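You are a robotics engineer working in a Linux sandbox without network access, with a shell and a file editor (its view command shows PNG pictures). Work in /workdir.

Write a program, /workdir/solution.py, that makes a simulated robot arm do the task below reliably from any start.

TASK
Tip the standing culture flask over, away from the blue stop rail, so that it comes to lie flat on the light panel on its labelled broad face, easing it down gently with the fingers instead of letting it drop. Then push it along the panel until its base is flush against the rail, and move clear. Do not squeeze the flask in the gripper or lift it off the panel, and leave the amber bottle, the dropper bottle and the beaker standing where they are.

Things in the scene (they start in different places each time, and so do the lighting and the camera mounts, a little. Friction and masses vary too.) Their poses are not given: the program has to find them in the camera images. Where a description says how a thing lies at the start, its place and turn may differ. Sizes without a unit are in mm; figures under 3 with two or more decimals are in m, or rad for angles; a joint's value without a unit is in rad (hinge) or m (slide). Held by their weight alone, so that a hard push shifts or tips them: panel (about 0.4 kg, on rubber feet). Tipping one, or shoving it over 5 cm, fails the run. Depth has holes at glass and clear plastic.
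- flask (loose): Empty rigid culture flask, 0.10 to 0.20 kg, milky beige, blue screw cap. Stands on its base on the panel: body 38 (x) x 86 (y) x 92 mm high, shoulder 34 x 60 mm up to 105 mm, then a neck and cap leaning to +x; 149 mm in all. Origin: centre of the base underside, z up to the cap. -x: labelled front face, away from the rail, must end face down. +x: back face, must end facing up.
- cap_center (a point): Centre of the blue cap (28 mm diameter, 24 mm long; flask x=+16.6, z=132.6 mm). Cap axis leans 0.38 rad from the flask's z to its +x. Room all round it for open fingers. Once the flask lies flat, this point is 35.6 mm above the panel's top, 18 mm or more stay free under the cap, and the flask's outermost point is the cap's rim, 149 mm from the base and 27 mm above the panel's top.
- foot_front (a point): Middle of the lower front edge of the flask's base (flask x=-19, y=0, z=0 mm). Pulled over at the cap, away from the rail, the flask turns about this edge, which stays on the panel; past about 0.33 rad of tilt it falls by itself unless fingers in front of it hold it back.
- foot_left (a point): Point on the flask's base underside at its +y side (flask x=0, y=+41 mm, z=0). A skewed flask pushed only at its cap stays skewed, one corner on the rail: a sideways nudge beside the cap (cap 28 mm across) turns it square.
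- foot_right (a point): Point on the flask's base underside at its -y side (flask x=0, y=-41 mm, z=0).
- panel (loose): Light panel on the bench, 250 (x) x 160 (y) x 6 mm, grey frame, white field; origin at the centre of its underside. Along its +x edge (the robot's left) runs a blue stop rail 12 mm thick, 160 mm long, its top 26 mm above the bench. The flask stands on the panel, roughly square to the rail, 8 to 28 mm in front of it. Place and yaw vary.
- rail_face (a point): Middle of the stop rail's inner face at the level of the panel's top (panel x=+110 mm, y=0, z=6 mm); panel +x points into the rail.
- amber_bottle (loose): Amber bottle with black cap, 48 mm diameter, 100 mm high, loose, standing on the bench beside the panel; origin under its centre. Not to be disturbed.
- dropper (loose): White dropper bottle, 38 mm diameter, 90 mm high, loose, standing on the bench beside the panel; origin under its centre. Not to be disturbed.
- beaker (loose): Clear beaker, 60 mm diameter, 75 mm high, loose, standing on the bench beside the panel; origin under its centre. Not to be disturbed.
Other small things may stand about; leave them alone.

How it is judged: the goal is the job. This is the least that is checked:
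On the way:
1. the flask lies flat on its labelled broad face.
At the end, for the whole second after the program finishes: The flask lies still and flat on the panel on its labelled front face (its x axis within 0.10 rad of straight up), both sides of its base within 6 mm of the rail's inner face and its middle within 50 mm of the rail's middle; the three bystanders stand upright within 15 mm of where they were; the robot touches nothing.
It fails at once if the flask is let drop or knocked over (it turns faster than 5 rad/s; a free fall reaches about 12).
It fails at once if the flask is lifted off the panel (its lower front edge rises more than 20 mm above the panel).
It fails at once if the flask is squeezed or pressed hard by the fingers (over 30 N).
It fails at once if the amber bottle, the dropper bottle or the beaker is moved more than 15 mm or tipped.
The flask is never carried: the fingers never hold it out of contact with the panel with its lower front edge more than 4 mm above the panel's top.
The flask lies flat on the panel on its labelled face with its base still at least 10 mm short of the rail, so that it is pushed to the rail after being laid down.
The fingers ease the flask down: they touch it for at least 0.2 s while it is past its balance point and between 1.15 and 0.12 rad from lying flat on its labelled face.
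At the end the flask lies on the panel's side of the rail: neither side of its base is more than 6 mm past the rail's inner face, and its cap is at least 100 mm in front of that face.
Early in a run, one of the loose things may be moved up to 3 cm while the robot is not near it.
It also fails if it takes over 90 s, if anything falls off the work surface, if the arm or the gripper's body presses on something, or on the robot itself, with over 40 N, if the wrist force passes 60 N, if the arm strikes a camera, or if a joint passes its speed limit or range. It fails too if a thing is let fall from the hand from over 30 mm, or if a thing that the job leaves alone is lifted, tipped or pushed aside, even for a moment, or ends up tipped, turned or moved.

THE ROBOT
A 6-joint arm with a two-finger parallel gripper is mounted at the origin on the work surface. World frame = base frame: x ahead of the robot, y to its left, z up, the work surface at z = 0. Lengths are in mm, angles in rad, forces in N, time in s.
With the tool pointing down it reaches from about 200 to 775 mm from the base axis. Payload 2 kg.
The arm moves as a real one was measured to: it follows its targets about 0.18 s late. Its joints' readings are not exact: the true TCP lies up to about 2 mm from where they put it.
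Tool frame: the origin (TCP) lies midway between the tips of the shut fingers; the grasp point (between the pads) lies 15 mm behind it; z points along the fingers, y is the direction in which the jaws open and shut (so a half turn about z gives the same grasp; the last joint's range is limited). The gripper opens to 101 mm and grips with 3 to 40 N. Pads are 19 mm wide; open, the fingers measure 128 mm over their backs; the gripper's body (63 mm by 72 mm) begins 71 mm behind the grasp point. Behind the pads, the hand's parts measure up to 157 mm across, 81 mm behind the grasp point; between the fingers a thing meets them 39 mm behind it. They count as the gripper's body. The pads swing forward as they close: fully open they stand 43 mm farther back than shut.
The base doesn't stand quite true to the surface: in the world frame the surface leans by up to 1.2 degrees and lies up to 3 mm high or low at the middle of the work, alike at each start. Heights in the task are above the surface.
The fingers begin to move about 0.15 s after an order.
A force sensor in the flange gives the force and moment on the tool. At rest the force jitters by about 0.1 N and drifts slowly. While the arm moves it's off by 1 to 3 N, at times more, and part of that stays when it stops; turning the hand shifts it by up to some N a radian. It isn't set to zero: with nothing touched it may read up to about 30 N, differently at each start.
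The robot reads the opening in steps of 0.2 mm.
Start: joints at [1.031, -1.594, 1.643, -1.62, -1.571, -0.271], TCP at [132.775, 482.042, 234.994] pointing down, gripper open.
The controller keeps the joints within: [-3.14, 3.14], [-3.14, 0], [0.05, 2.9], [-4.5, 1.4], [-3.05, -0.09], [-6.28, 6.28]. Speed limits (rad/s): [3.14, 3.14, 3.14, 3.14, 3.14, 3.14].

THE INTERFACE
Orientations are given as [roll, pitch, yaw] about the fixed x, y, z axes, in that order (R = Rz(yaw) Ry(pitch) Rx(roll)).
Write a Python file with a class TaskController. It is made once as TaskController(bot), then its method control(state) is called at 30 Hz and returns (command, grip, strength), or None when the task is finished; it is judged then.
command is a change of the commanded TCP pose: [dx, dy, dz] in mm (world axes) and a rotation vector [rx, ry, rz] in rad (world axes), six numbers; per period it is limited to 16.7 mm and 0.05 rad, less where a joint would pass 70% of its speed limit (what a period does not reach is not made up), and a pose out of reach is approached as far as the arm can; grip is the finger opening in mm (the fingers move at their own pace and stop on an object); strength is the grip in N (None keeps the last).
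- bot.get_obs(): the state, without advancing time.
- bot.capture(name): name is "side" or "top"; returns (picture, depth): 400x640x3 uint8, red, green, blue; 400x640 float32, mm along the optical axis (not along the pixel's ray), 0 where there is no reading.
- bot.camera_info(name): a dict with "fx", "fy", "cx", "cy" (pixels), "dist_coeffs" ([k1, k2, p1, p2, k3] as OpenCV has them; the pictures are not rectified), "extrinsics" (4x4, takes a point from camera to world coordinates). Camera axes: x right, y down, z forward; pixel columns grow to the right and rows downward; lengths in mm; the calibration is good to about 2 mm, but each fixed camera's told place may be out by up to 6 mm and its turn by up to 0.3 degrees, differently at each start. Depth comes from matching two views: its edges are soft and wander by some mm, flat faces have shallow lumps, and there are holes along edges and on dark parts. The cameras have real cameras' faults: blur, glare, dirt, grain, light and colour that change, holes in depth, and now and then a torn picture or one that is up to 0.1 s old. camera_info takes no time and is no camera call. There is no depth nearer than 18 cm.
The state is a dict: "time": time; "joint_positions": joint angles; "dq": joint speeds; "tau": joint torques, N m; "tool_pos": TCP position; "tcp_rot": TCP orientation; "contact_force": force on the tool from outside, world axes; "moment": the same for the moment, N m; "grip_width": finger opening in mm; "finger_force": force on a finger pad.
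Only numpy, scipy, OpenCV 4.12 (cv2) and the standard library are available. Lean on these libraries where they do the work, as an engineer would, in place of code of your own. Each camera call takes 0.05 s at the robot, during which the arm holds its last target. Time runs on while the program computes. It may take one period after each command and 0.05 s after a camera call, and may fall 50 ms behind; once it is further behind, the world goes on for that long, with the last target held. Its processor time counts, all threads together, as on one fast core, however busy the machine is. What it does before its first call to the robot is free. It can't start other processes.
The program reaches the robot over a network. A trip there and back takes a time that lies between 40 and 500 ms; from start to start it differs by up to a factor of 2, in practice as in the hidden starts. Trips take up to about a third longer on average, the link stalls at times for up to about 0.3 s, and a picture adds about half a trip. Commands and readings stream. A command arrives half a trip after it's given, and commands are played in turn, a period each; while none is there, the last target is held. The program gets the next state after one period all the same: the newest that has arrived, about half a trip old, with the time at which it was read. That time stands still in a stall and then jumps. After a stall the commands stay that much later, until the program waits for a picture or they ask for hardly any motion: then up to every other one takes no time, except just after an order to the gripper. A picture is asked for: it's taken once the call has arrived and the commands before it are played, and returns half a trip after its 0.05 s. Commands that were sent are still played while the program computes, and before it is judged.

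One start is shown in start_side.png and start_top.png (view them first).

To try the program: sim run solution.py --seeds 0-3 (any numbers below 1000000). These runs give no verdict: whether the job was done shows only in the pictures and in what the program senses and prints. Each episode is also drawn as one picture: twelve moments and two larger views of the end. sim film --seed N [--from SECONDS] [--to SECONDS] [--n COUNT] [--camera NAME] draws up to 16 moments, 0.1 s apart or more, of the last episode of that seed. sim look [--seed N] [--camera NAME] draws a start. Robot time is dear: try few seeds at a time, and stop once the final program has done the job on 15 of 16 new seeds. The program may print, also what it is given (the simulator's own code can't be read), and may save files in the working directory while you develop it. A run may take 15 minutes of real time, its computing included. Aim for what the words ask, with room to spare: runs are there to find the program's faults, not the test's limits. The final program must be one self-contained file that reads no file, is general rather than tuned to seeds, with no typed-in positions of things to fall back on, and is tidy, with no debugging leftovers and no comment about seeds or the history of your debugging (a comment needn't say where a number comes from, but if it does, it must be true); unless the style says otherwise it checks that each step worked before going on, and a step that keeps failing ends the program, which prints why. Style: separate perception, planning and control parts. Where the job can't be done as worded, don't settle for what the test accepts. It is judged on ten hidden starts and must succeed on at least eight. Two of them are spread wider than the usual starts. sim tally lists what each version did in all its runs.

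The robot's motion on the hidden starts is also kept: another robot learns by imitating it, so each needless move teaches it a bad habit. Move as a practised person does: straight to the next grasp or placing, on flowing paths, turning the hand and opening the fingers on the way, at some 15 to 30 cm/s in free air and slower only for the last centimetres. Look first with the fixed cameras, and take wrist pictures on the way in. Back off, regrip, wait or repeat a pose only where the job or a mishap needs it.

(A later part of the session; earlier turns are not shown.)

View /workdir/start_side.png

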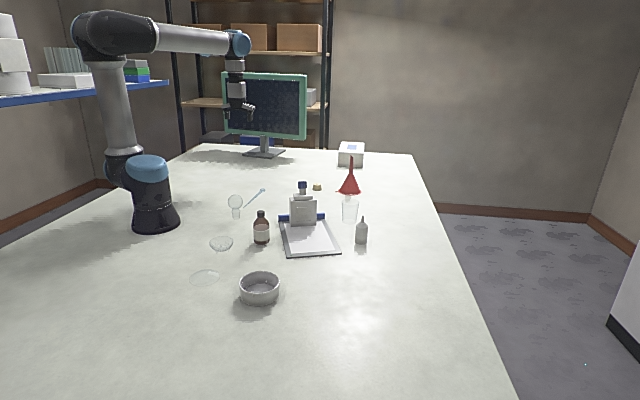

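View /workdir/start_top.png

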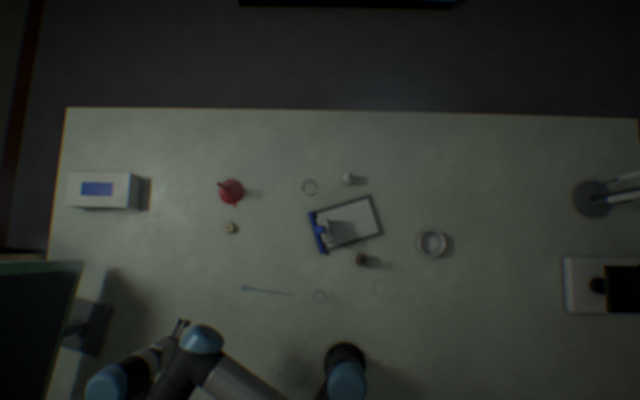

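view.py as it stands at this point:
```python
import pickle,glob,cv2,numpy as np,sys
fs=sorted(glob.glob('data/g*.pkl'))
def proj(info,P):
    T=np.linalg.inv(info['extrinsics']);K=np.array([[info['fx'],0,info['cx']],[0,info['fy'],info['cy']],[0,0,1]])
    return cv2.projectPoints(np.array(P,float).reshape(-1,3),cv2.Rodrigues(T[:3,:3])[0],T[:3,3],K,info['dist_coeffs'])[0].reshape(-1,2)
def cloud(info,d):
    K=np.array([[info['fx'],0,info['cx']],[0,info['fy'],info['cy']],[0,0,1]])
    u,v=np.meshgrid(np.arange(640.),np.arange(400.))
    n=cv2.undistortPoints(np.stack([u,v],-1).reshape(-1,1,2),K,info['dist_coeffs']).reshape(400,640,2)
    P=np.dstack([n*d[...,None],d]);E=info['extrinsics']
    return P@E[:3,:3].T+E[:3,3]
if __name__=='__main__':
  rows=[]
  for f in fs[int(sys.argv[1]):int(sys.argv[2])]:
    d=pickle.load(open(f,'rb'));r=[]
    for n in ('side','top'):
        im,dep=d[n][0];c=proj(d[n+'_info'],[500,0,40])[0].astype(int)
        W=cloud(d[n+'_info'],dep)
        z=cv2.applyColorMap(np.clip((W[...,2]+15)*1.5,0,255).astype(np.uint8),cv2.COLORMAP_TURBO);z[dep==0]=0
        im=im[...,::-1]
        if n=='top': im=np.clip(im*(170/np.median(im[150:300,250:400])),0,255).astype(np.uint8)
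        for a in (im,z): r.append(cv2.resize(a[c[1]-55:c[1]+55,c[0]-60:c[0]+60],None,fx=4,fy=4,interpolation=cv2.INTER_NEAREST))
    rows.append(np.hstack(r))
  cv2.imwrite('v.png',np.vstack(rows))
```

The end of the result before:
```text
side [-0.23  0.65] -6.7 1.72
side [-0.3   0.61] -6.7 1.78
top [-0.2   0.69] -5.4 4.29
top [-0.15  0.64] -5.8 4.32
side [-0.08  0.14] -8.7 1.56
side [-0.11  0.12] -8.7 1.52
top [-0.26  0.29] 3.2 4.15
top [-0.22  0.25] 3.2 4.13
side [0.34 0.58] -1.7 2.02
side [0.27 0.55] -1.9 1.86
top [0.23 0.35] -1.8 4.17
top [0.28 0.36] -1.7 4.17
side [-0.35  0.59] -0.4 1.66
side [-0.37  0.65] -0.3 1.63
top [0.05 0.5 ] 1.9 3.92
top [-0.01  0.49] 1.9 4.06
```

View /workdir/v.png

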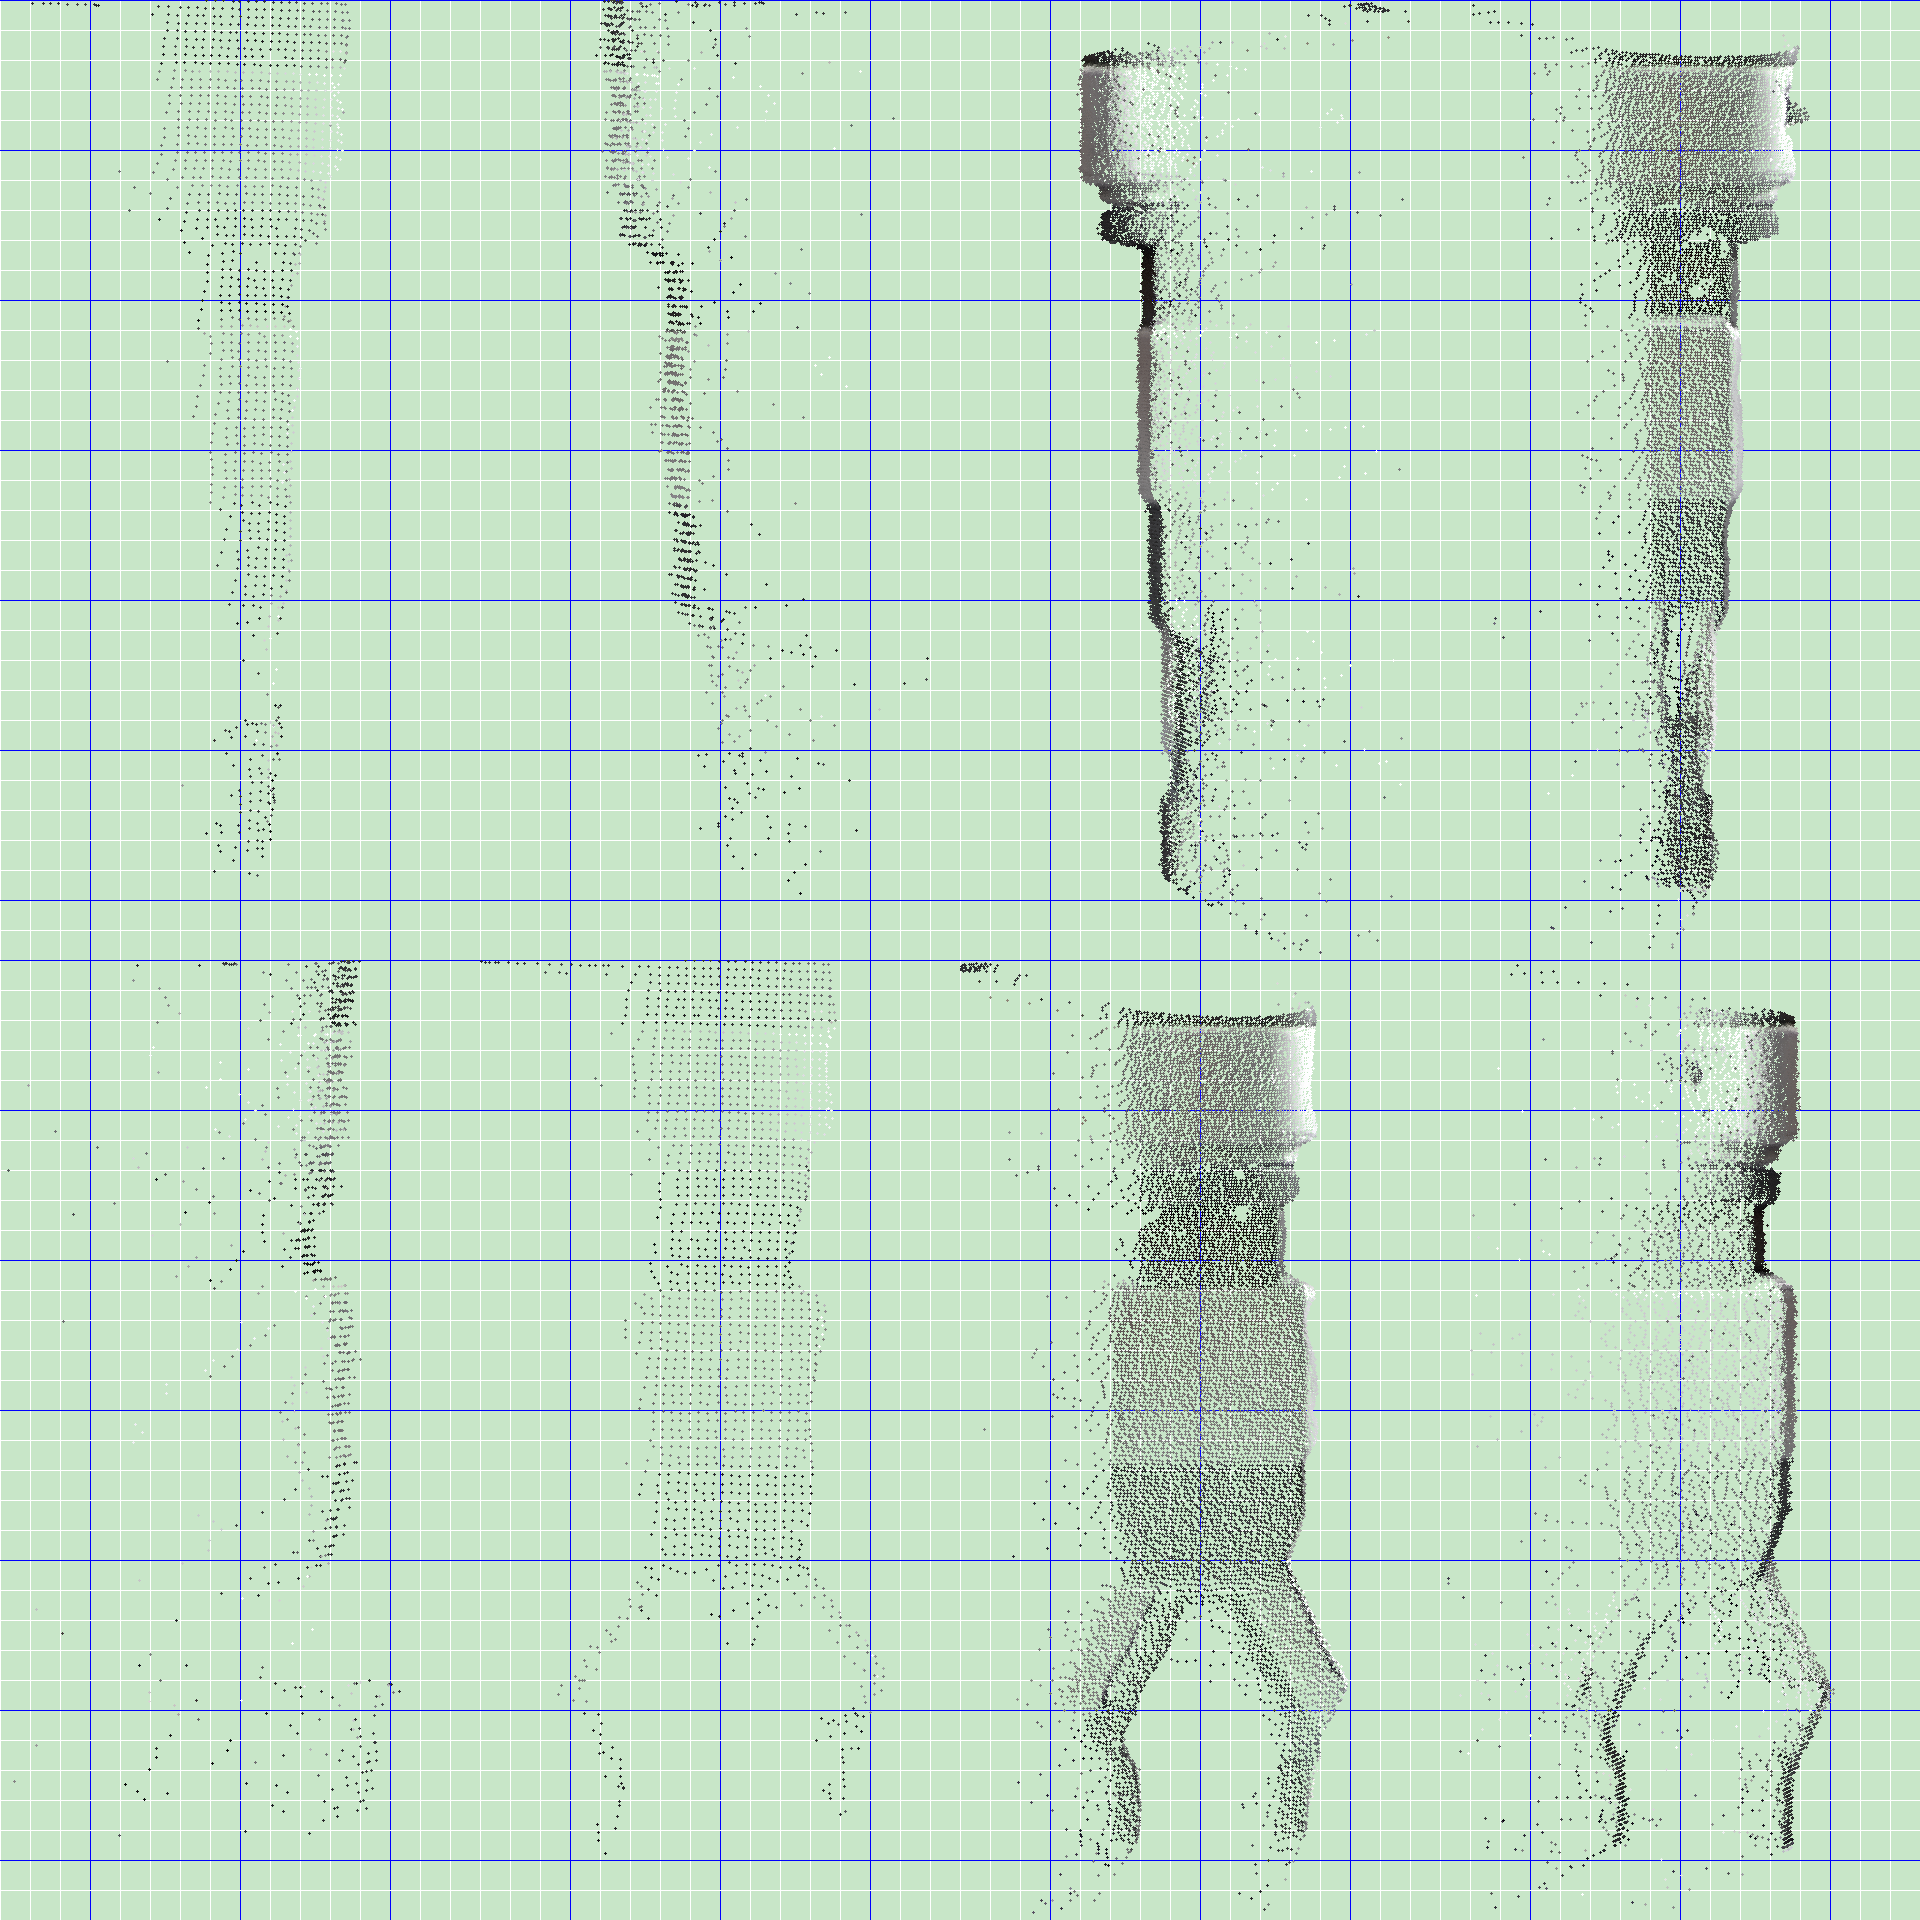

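```bash
cd /workdir; cat > v4.py <<'E'
from view import *
from scipy.spatial.transform import Rotation as R
from scipy.optimize import least_squares
D=pickle.load(open('data/probe.pkl','rb'));I=D['info']
offs={}
for i,d in enumerate(D['log']):
    im,dep=d['side'];W=cloud(I['side'],dep).reshape(-1,3)-d['obs']['tool_pos']
    m=(np.hypot(W[:,0],W[:,1])<50)&(W[:,2]>243)&(W[:,2]<272);P=W[m]
    v=I['side']['extrinsics'][:2,3]-d['obs']['tool_pos'][:2];v/=np.linalg.norm(v)
    P=P[(abs(P[:,:2]@[v[1],-v[0]])<30)]
    s=least_squares(lambda x:np.hypot(*(P[:,:2]-x[:2]).T)-x[2],[0,0,37],loss='cauchy').x
    s2=least_squares(lambda x:np.hypot(*(P[:,:2]-x[:2]).T)-37.5,[0,0],loss='cauchy').x
    r=R.from_euler('xyz',d['obs']['tcp_rot']);Q=r.inv().apply(W-[*s2,0]);out=[]
    for z0,z1 in((-213,-198),(-185,-140),(-128,-115)):
        k=(Q[:,2]>z0)&(Q[:,2]<z1)&(abs(Q[:,0])<60)&(abs(Q[:,1])<60)
        a=Q[k&(abs(Q[:,1])<20),0] if i not in(1,7) else Q[k&(abs(Q[:,0])<8),1]
        out.append(np.median(a).round(1))
    print(i,s.round(1),s2.round(1),out);offs[i]=s2
def rect(i,ax,val):
    d=D['log'][i];r=R.from_euler('xyz',d['obs']['tcp_rot']);s=4
    a,z=np.meshgrid(np.arange(-60*s,60*s)/s,np.arange(-300*s,20*s)/s)
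    P=np.stack([a*0+val,a,z] if ax==0 else [a,a*0+val,z],-1).reshape(-1,3)
    uv=proj(I['side'],r.apply(P)+d['obs']['tool_pos']+[*offs[i],0]).reshape(*a.shape,2).astype(np.float32)
    im=cv2.remap((255*(d['side'][0][...,::-1]/255)**.6).astype(np.uint8),uv[...,0],uv[...,1],cv2.INTER_CUBIC)
    for x in range(0,120,10): im[::4,x*s]=(0,0,255) if x==60 else (0,255,0)
    for x in range(0,320,10): im[x*s,::4]=(0,0,255) if x%50==0 else (0,255,0)
    return im
cv2.imwrite('v.png',np.hstack([rect(6,0,-18),rect(6,0,-9.5),rect(5,0,-9.5),rect(7,1,35)]))
E
python3 v4.py
```

View /workdir/v.png

```text
0 [ 3.4  7.4 39.4] [3.9 5.3] [np.float64(-14.1), np.float64(-21.0), np.float64(-16.5)]
1 [ 3.7 -1.2 32.8] [3.5 4.1] [np.float64(26.1), np.float64(37.9), np.float64(37.1)]
2 [ 2.7  1.3 36.7] [2.6 2.2] [np.float64(-17.8), np.float64(-17.3), np.float64(-13.7)]
3 [ 1.7 -1.7 36.6] [ 1.5 -0.7] [np.float64(-16.9), np.float64(-18.0), np.float64(-14.3)]
4 [ 1.7 -0.5 37.7] [ 1.7 -0.7] [np.float64(-16.9), np.float64(-18.0), np.float64(-14.0)]
5 [ 1.3 -0.6 37.7] [ 1.3 -0.8] [np.float64(-16.6), np.float64(-17.9), np.float64(-14.0)]
6 [ 2.  -0.8 37.4] [ 2.  -0.6] [np.float64(-16.8), np.float64(-18.1), np.float64(-14.2)]
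7 [ 0.9 -0.1 37.7] [ 1.  -0.3] [np.float64(26.1), np.float64(36.6), np.float64(34.6)]
```

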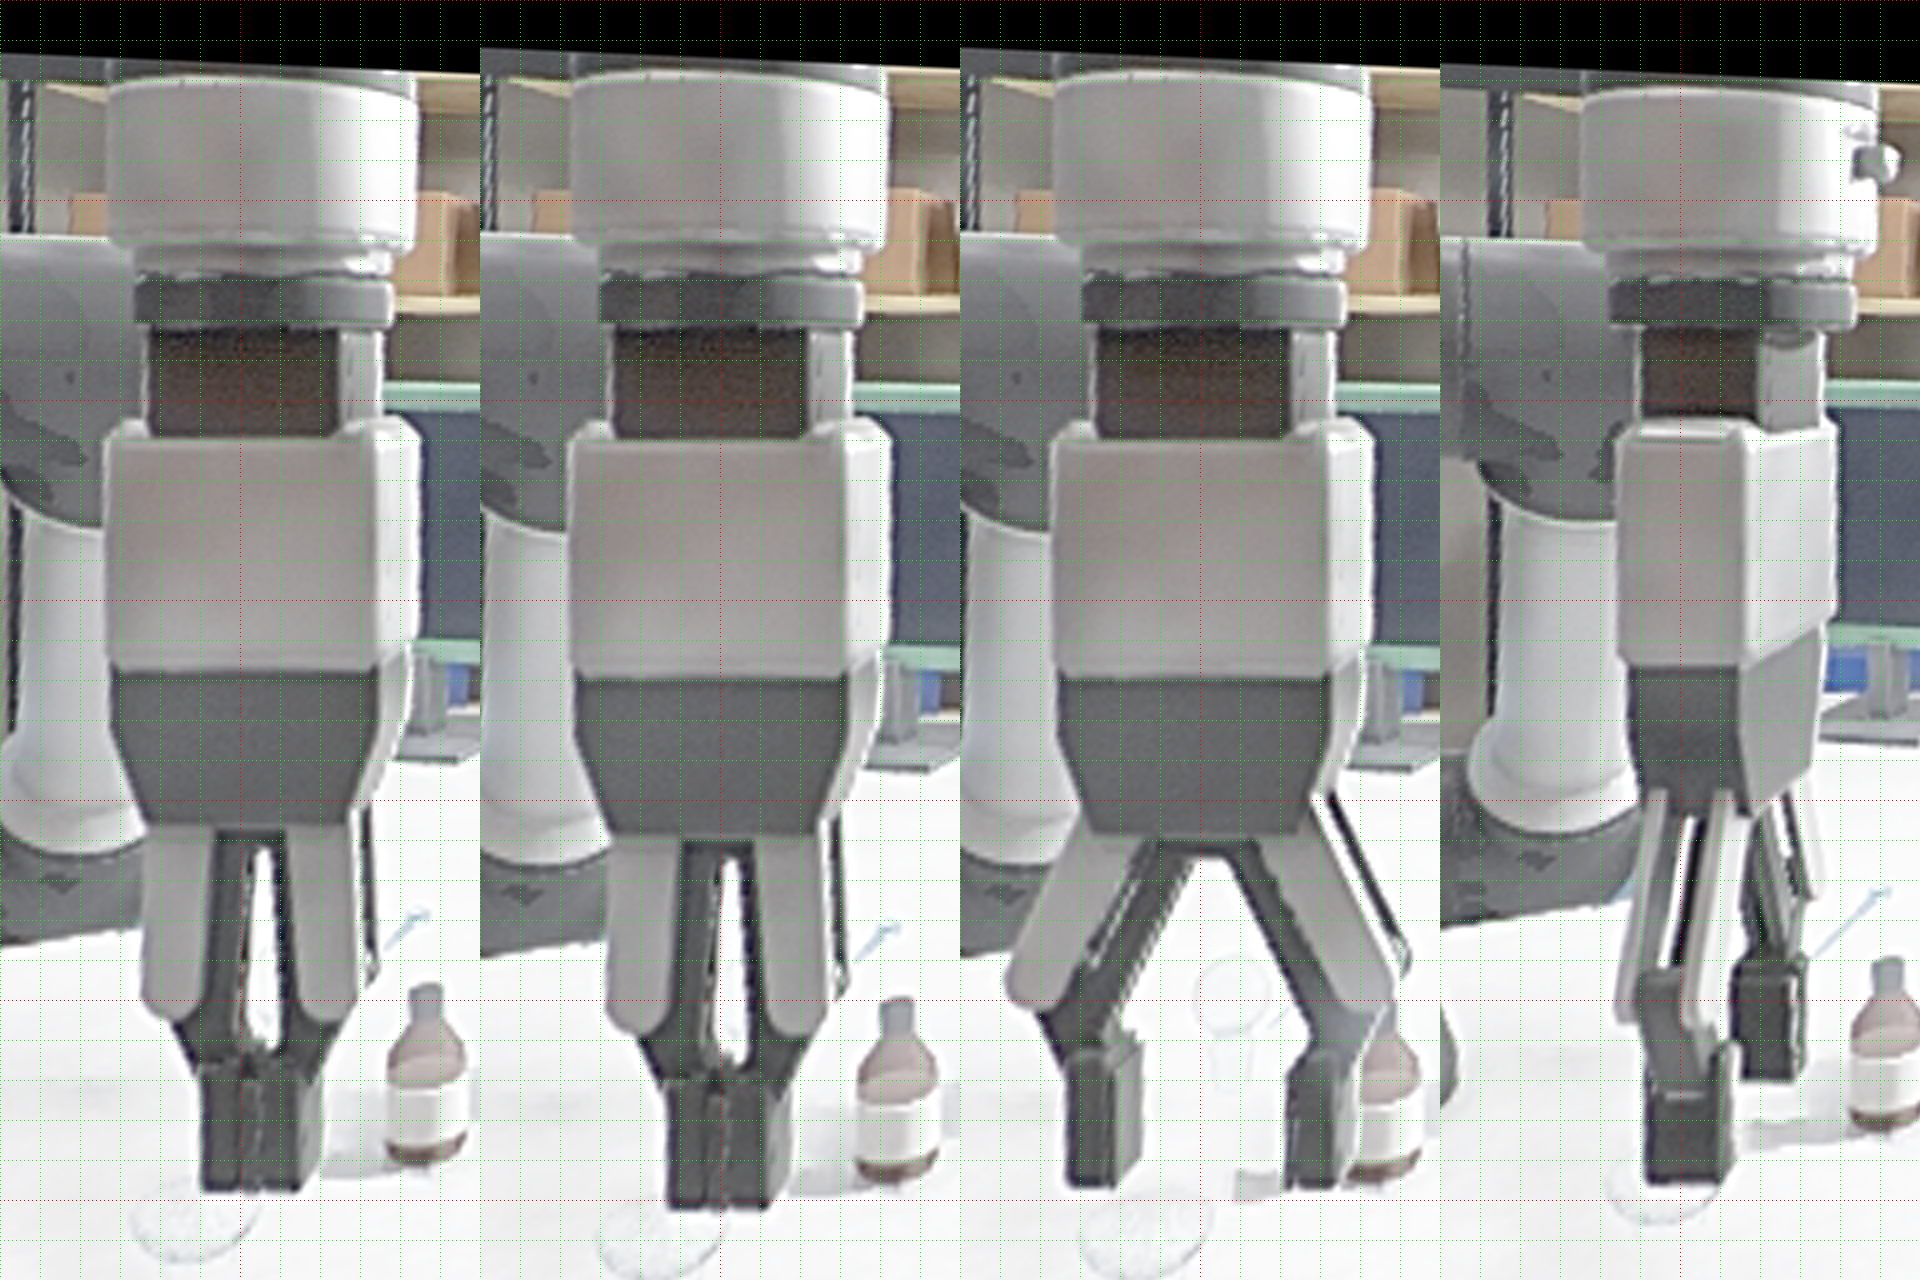

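```bash
cd /workdir; cat > part1.py <<'E'
"""Lay a standing culture flask down on the light panel and push it to the stop rail.

The cap is caged loosely between the open fingers: the rear finger pulls the flask past
its balance point and the front finger lets it down. The open fingers then straddle the
neck and push on both shoulders, which holds the flask square until it meets the rail.

Lengths are in mm, angles in rad, forces in N, times in s. A pose is a 4x4 matrix.
"""
from dataclasses import dataclass

import cv2
import numpy as np
from scipy import ndimage
from scipy.interpolate import CubicSpline, PchipInterpolator
from scipy.optimize import least_squares, minimize
from scipy.spatial.transform import Rotation

PERIOD = 1 / 30

# Flask, in its own frame.
FLASK_HALF_DEPTH = 19.0
FLASK_HALF_WIDTH = 43.0
BODY_HEIGHT = 92.0
SHOULDER_HEIGHT = 105.0
CAP_CENTRE = np.array([16.6, 0.0, 132.6])
CAP_LEAN = 0.38
CAP_RADIUS = 14.0
CAP_HALF_LENGTH = 12.0

# Panel, in a frame at the centre of its top.
PANEL_THICKNESS = 6.0
PANEL_HALF_LENGTH = 125.0
PANEL_HALF_WIDTH = 80.0
RAIL_FACE = 110.0
RAIL_THICKNESS = 12.0
RAIL_HEIGHT = 20.0

# Gripper.
PAD_HALF_WIDTH = 9.5
LINK_LENGTH = 55.0
LINK_SINE_SHUT = 0.059


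class StepFailed(Exception):
    """A step of the job could not be done; the message says why."""


# ======================================================================================
# Geometry
# ======================================================================================

def make_pose(position=(0, 0, 0), pitch=0.0, yaw=0.0):
    pose = np.eye(4)
    pose[:3, :3] = Rotation.from_euler("yz", [pitch, yaw]).as_matrix()
    pose[:3, 3] = position
    return pose


def shifted(pose, shift):
    return make_pose(shift) @ pose


def transform(pose, points):
    return np.asarray(points, float) @ pose[:3, :3].T + pose[:3, 3]


def to_local(pose, points):
    return (np.asarray(points, float) - pose[:3, 3]) @ pose[:3, :3]


def heading(pose):
    return np.arctan2(pose[1, 0], pose[0, 0])


def unit(vectors):
    return vectors / np.linalg.norm(vectors, axis=-1, keepdims=True)


def line_samples(start, end, spacing=3.0):
    """Points along a segment, each followed by the segment's direction."""
    start, end = np.array(start, float), np.array(end, float)
    count = max(2, int(np.linalg.norm(end - start) / spacing))
    points = start + np.outer((np.arange(count) + 0.5) / count, end - start)
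    return np.hstack([points, np.tile(unit(end - start), (count, 1))])


class Box:
    def __init__(self, half_x, half_y, z_low, z_high):
        self.half = np.array([half_x, half_y, (z_high - z_low) / 2])
        self.pose = make_pose([0, 0, (z_low + z_high) / 2])

    def excess(self, points):
        return np.abs(points) - self.half

    def edges(self, eye):
        samples = []
        for along in np.eye(3):
            for a, b in ((1, 1), (1, -1), (-1, 1), (-1, -1)):
                middle = a * np.roll(along, 1) + b * np.roll(along, 2)
                samples.append(line_samples((middle - along) * self.half,
                                            (middle + along) * self.half))
        return np.vstack(samples)


class Cylinder:
    def __init__(self, radius, half_length, centre, lean=0.0):
        self.half = np.array([radius, half_length])
        self.pose = make_pose(centre, pitch=lean)

    def excess(self, points):
        radial = np.hypot(points[:, 0], points[:, 1])
        return np.column_stack([radial, np.abs(points[:, 2])]) - self.half

    def edges(self, eye):
        radius, half_length = self.half
        angle = np.linspace(0, 2 * np.pi, int(2 * radius), endpoint=False)
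        cos, sin, zero = np.cos(angle), np.sin(angle), np.zeros_like(angle)
        x, y = radius * unit(np.array([-eye[1], eye[0]]))
        samples = []
        for sign in (1, -1):
            samples.append(np.column_stack([radius * cos, radius * sin, zero + sign * half_length,
                                            -sin, cos, zero]))
            samples.append(line_samples([sign * x, sign * y, -half_length],
                                        [sign * x, sign * y, half_length]))
        return np.vstack(samples)


class Solid:
    """A union of boxes and cylinders."""

    def __init__(self, *parts):
        self.parts = parts

    def distance(self, points):
        """Signed distance to the surface of points given in the solid's frame."""
        distances = []
        for part in self.parts:
            excess = part.excess(to_local(part.pose, points))
            distances.append(np.linalg.norm(np.maximum(excess, 0), axis=1)
                             + np.minimum(excess.max(axis=1), 0))
        return np.min(distances, axis=0)

    def visible_edges(self, eye):
        """Points and directions of the edges seen from eye, all in the solid's frame."""
        points, directions = [], []
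        for part in self.parts:
            samples = part.edges(to_local(part.pose, eye))
            points.append(transform(part.pose, samples[:, :3]))
            directions.append(samples[:, 3:] @ part.pose[:3, :3].T)
        points, directions = np.vstack(points), np.vstack(directions)
        steps = np.array([0, 2, 4, 7, 11, 16, 24, 36])[:, None, None]
        sight = points + steps * unit(eye - points)
        seen = self.distance(sight.reshape(-1, 3)).reshape(len(steps), -1).min(axis=0) > -0.4
        return points[seen], directions[seen]


CAP_AXIS = np.array([np.sin(CAP_LEAN), 0.0, np.cos(CAP_LEAN)])
FLASK = Solid(Box(FLASK_HALF_DEPTH, FLASK_HALF_WIDTH, 0, BODY_HEIGHT),
              Box(17, 30, BODY_HEIGHT, SHOULDER_HEIGHT),
              Cylinder(11, 12, CAP_CENTRE - 24 * CAP_AXIS, CAP_LEAN),
              Cylinder(CAP_RADIUS, CAP_HALF_LENGTH, CAP_CENTRE, CAP_LEAN))
# The rigid parts of the hand in the tool frame: force sensor, coupling, neck, body, nose.
HAND = Solid(Cylinder(37.5, 20, [0, 0, -260]), Cylinder(31.5, 10, [0, 0, -230]),
             Box(16.5, 26, -220, -193), Box(17, 36.5, -193, -136), Box(14.3, 34.5, -136, -115))


def tipped(footing, tilt):
    """Pose of the flask that stood at footing and has turned about its front edge."""
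    edge = np.array([-FLASK_HALF_DEPTH, 0.0, 0.0])
    return footing @ make_pose(edge, pitch=-tilt) @ make_pose(-edge)


# ======================================================================================
# Perception
# ======================================================================================

class Camera:
    """A fixed camera, with its mount as told."""

    def __init__(self, bot, name):
        self.bot, self.name = bot, name
        info = bot.camera_info(name)
        self.matrix = np.array([[info["fx"], 0, info["cx"]],
                                [0, info["fy"], info["cy"]], [0, 0, 1]])
        self.distortion = np.asarray(info["dist_coeffs"], float)
        self.pose = np.asarray(info["extrinsics"], float)
        self.eye = self.pose[:3, 3]
        maps = cv2.initInverseRectificationMap(self.matrix, self.distortion, None, np.eye(3),
                                               (640, 400), cv2.CV_32FC1)
        rays = np.dstack([*maps, np.ones((400, 640))])
        self.rays = (rays @ self.pose[:3, :3].T).astype(np.float32)

    def project(self, points):
        local = to_local(self.pose, points).reshape(-1, 3)
        pixels, _ = cv2.projectPoints(local, np.zeros(3), np.zeros(3), self.matrix,
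                                      self.distortion)
        return pixels.reshape(-1, 2)

    def look(self):
        return View(self, *self.bot.capture(self.name))


class View:
    """One picture and its depth points over the part of the bench that the arm reaches."""

    def __init__(self, camera, picture, depth):
        self.camera = camera
        self.picture = picture.astype(np.float32)
        points = (camera.rays * depth[..., None] + camera.eye.astype(np.float32))[depth > 0]
        x, y, z = points.T
        self.points = points[(x > 180) & (x < 900) & (np.abs(y) < 480) & (z > -40) & (z < 560)]

    def near(self, centre, radius):
        return self.points[np.linalg.norm(self.points[:, :2] - centre[:2], axis=1) < radius]


def sample(image, pixels):
    """Bilinear values of an image at an (n, m, 2) array of pixel positions."""
    return cv2.remap(image, pixels.astype(np.float32), None, cv2.INTER_LINEAR,
                     borderMode=cv2.BORDER_REPLICATE)


class Bench:
    """The bench's plane as one camera sees it."""

    def __init__(self, view):
        points = view.points[view.points[:, 2] < 30][::3].astype(float)
        if len(points) < 500:
            raise StepFailed(f"the {view.camera.name} camera shows no bench")
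        design = np.column_stack([points[:, :2], np.ones(len(points))])
        keep = np.ones(len(points), bool)
        for _ in range(6):
            self.plane = np.linalg.lstsq(design[keep], points[keep, 2])[0]
            error = points[:, 2] - design @ self.plane
            keep = np.abs(error) < 2.2 * error[keep].std()
        normal = unit(np.array([-self.plane[0], -self.plane[1], 1.0]))
        self.lean = Rotation.align_vectors([normal], [[0, 0, 1]])[0].as_matrix()

    def height(self, points):
        return points[:, 2] - points[:, :2] @ self.plane[:2] - self.plane[2]

    def on_panel(self, x, y, yaw):
        """A frame at the level of the panel's top."""
        pose = make_pose([x, y, self.plane @ [x, y, 1] + PANEL_THICKNESS], yaw=yaw)
        pose[:3, :3] = self.lean @ pose[:3, :3]
        return pose


def fit_solid(solid, points, pose_of, start, margins=(20.0, 8.0)):
    """Fit the parameters of pose_of so that the solid's surface runs through the points.

    Returns the parameters and the points that lie on the surface."""
    params = np.array(start, float)

    def distances(params, points):
        return solid.distance(to_local(pose_of(params), points))

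    for margin in margins:
        close = points[distances(params, points) < margin]
        if len(close) < 30:
            return params, close[:0]
        params = least_squares(distances, params, args=(close,), loss="cauchy", f_scale=margin / 4,
                               x_scale="jac", ftol=1e-4, max_nfev=20).x
    return params, close[np.abs(distances(params, close)) < 5]


def edge_shift(solid, pose, view, reach=7.0):
    """The shift across the line of sight that lays the solid's edges on the picture's."""
    camera = view.camera
    points, directions = solid.visible_edges(to_local(pose, camera.eye))
    pixels = camera.project(transform(pose, points))
    along = unit(camera.project(transform(pose, points + directions)) - pixels)
    half_normal = 0.5 * along[:, ::-1] * [1, -1]
    centre = transform(pose, points.mean(axis=0))
    sight = unit(centre - camera.eye)
    right = unit(np.cross(camera.pose[:3, 1], sight))
    steps = np.arange(-reach, reach + 0.1, 0.5)
    shifts = np.dstack(np.meshgrid(steps, steps)).reshape(-1, 2) @ [right, np.cross(sight, right)]
    moved = pixels + (camera.project(centre + shifts) - camera.project(centre))[:, None]
    contrast = np.linalg.norm(sample(view.picture, moved + half_normal)
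                              - sample(view.picture, moved - half_normal), axis=2)
    score = np.sqrt(contrast + 10).mean(axis=1).reshape(len(steps), -1)
    return shifts[np.argmax(ndimage.gaussian_filter(score, 1.5, mode="nearest"))]


def search_flask(views, benches):
    """Rough (x, y, yaw) of the standing flask: the cap-high blob with its body beneath."""
    cell = 8.0
    heights = [bench.height(view.points) for view, bench in zip(views, benches)]
    points = np.vstack([view.points for view in views])
    points[:, 2] = np.concatenate(heights) - PANEL_THICKNESS
    points = points[(points[:, 2] > 28) & (points[:, 2] < 165)]
    tops = points[points[:, 2] > SHOULDER_HEIGHT + 8, :2]
    if len(tops) == 0:
        raise StepFailed("nothing as tall as the flask is in view")
    cells = ((tops - tops.min(axis=0)) / cell).astype(int)
    counts = np.zeros(cells.max(axis=0) + 1)
    np.add.at(counts, tuple(cells.T), 1)
    labels, blobs = ndimage.label(counts >= 2, np.ones((3, 3)))
    best, best_score = None, 0.0
    for blob in range(1, blobs + 1):
        members = tops[labels[tuple(cells.T)] == blob]
        if len(members) < 6:
            continue
        neck = np.median(members, axis=0)
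        around = points[np.linalg.norm(points[:, :2] - neck, axis=1) < 65][::2]
        # The rail, and so the flask's back, is towards the robot's left.
        for yaw in np.pi / 2 + np.arange(-1.0, 1.01, 0.2):
            x, y = neck - 6 * np.array([np.cos(yaw), np.sin(yaw)])
            distance = FLASK.distance(to_local(make_pose([x, y, 0], yaw=yaw), around))
            score = np.sum(np.exp(-(distance / 8) ** 2) - 0.3)
            if score > best_score:
                best, best_score = np.array([x, y, yaw]), score
    if best is None:
        raise StepFailed("no standing flask is in view")
    return best


def fit_flask(view, bench, guess, tilt=0.0, margins=(20.0, 8.0)):
    """Fit the flask's footing (x, y, yaw) to the depth points; also returns their support."""
    def pose_of(params):
        return tipped(bench.on_panel(*params), tilt)

    points = view.near(transform(pose_of(guess), [0, 0, 70]), 125)
    points = points[bench.height(points) > PANEL_THICKNESS + (RAIL_HEIGHT + 6 if tilt == 0 else 14)]
    params, support = fit_solid(FLASK, points, pose_of, guess, margins)
    return params, len(support)


def hand_error(view, tool):
    """Where the camera sees the hand, less where the robot says it is."""
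    points = view.near(transform(tool, [0, 0, -190]), 130)
    reach = to_local(tool, points)[:, 2]
    points = points[(reach > -280) & (reach < -115)]
    shift, support = fit_solid(HAND, points, lambda shift: shifted(tool, shift), np.zeros(3))
    if len(support) < 150:
        raise StepFailed(f"the {view.camera.name} camera does not show the hand")
    return shift, shift + edge_shift(HAND, shifted(tool, shift), view)
E
cat > t1.py <<'E'
from part1 import *
import pickle,glob,time
np.set_printoptions(precision=2,suppress=True,linewidth=200)
class B:
    def __init__(s,I):s.I=I
    def camera_info(s,n):return s.I[n]
def overlay(view,items,centre,h=40,s=6):
    c=view.camera.project(centre)[0].round().astype(int)
    im=view.picture[max(0,c[1]-h):c[1]+h,c[0]-h:c[0]+h,::-1];c[1]=max(c[1],h)
    if view.camera.name=='top': im=im*170/np.median(im)
    im=cv2.resize(np.clip(im,0,255).astype(np.uint8),None,fx=s,fy=s,interpolation=cv2.INTER_CUBIC)
    for sol,pose,col in items:
        p=sol if isinstance(sol,np.ndarray) else sol.visible_edges(to_local(pose,view.camera.eye))[0]
        for q in view.camera.project(transform(pose,p)): cv2.circle(im,tuple(((q-c+h+.5)*s).astype(int)),1,col,-1)
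    return im
if __name__=='__main__':
  T=[];T2=[]
  for f in sorted(glob.glob('data/g*.pkl')):
    d=pickle.load(open(f,'rb'));t=time.time();cams=[Camera(B({n:d[n+'_info']}),n) for n in('side','top')];print('cam',time.time()-t)
    for k in range(3):
        t=time.time()
        V=[View(c,*d[c.name][k]) for c in cams];Bn=[Bench(v) for v in V];t1=time.time()
        g=search_flask(V,Bn);t2=time.time()
        a,na=fit_flask(V[0],Bn[0],g);b,nb=fit_flask(V[1],Bn[1],g);t3=time.time()
        sh=edge_shift(FLASK,Bn[0].on_panel(*a),V[0]);t4=time.time()
        print(g,a,na,b,nb,sh,(a[:2]+sh[:2]),np.diff([t,t1,t2,t3,t4]))
    T.append(overlay(V[0],[(FLASK,shifted(Bn[0].on_panel(*a),sh),(0,0,255))],Bn[0].on_panel(*a)[:3,3]+[0,0,70]))
    T2.append(overlay(V[1],[(FLASK,Bn[1].on_panel(*b),(0,0,255))],Bn[0].on_panel(*a)[:3,3]+[0,-60,0]))
  D=pickle.load(open('data/probe.pkl','rb'));cam=Camera(B(D['info']),'side');T3=[]
  for i,d in enumerate(D['log']):
    v=View(cam,*d['side']);tool=np.eye(4);tool[:3,:3]=Rotation.from_euler('xyz',d['obs']['tcp_rot']).as_matrix();tool[:3,3]=d['obs']['tool_pos']
    v.points=(cam.rays*d['side'][1][...,None]+cam.eye).reshape(-1,3)
    t=time.time();a,b=hand_error(v,tool);print(a,b,time.time()-t)
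    if i<3:T3.append(overlay(v,[(HAND,shifted(tool,b),(0,0,255))],transform(tool,[0,0,-190])))
    if i==7:T3.append(overlay(v,[(HAND,shifted(tool,b),(0,0,255))],transform(tool,[0,0,-190]),80,3))
  cv2.imwrite('v.png',np.vstack([np.hstack(T),np.hstack(T2),np.hstack(T3)]))
E
OMP_NUM_THREADS=1 python3 t1.py
```

View /workdir/v.png

```text
cam 0.2940361499786377
[483.15  93.73   1.97] [487.56  88.94   1.92] 651 [483.89  92.53   1.89] 234 [ 1.49  0.18 -0.07] [489.05  89.13] [0.1  0.02 0.15 0.06]
[484.57  96.38   2.17] [489.    88.48   1.92] 652 [482.24  95.27   1.91] 269 [0. 0. 0.] [489.    88.48] [0.09 0.02 0.15 0.06]
[480.6   94.07   1.57] [488.9   87.53   1.9 ] 654 [483.15  93.59   1.93] 204 [-0.    0.18  0.47] [488.9   87.71] [0.09 0.02 0.19 0.06]
cam 0.24841094017028809
[484.38 120.61   1.57] [481.15 120.67   1.57] 643 [482.78 115.4    1.54] 299 [ 1.99  0.23 -0.01] [483.13 120.9 ] [0.09 0.03 0.15 0.05]
[481.94 119.71   1.57] [480.03 120.26   1.56] 611 [482.8  114.11   1.59] 298 [2.96 0.52 0.46] [483.   120.78] [0.14 0.03 0.16 0.08]
[482.37 119.5    1.57] [480.82 120.46   1.61] 634 [481.35 113.4    1.59] 268 [ 2.48  0.29 -0.01] [483.31 120.75] [0.12 0.03 0.22 0.08]
cam 0.2319023609161377
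[627.4    0.17   1.17] [623.87   1.93   1.17] 819 [629.22   0.93   1.2 ] 274 [0. 0. 0.] [623.87   1.93] [0.15 0.03 0.15 0.06]
[628.42   1.47   1.17] [624.45   1.65   1.19] 801 [630.3    2.21   1.18] 278 [-0.52  0.19  0.44] [623.93   1.84] [0.1  0.02 0.13 0.07]
[627.     2.14   1.17] [623.81   2.19   1.17] 807 [628.44   2.76   1.06] 215 [0. 0. 0.] [623.81   2.19] [0.12 0.04 0.18 0.06]
cam 0.2590663433074951
[622.17  71.75   1.17] [617.02  66.95   1.36] 696 [621.57  73.37   1.18] 309 [1.48 0.21 0.52] [618.5   67.16] [0.11 0.02 0.16 0.08]
[623.25  73.02   1.17] [617.39  67.7    1.32] 672 [622.84  74.62   1.16] 311 [1.   0.02 0.03] [618.38  67.72] [0.14 0.03 0.18 0.06]
[622.17  71.89   1.17] [617.81  67.81   1.32] 716 [622.87  73.12   1.33] 270 [0.5  0.01 0.02] [618.31  67.82] [0.1  0.03 0.19 0.06]
[ 1.2   4.11 -0.96] [ 2.99  4.66 -2.18] 0.22763442993164062
[2.81 3.09 0.75] [ 3.19  2.84 -2.75] 0.28668832778930664
[ 3.27  1.85 -2.33] [ 3.75  1.86 -2.85] 0.2994222640991211
[ 0.99 -1.06 -1.  ] [ 1.31 -1.01 -2.55] 0.8235728740692139
[ 1.14 -1.04 -0.99] [ 1.45 -0.99 -2.54] 0.8007190227508545
[ 0.89 -1.08 -0.95] [ 1.2  -1.03 -2.5 ] 0.8424882888793945
[ 1.21 -1.06 -0.75] [ 1.52 -1.01 -2.3 ] 0.8155786991119385
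[ 1.43 -0.15 -0.57] [ 1.74 -0.09 -2.12] 0.6776795387268066
```

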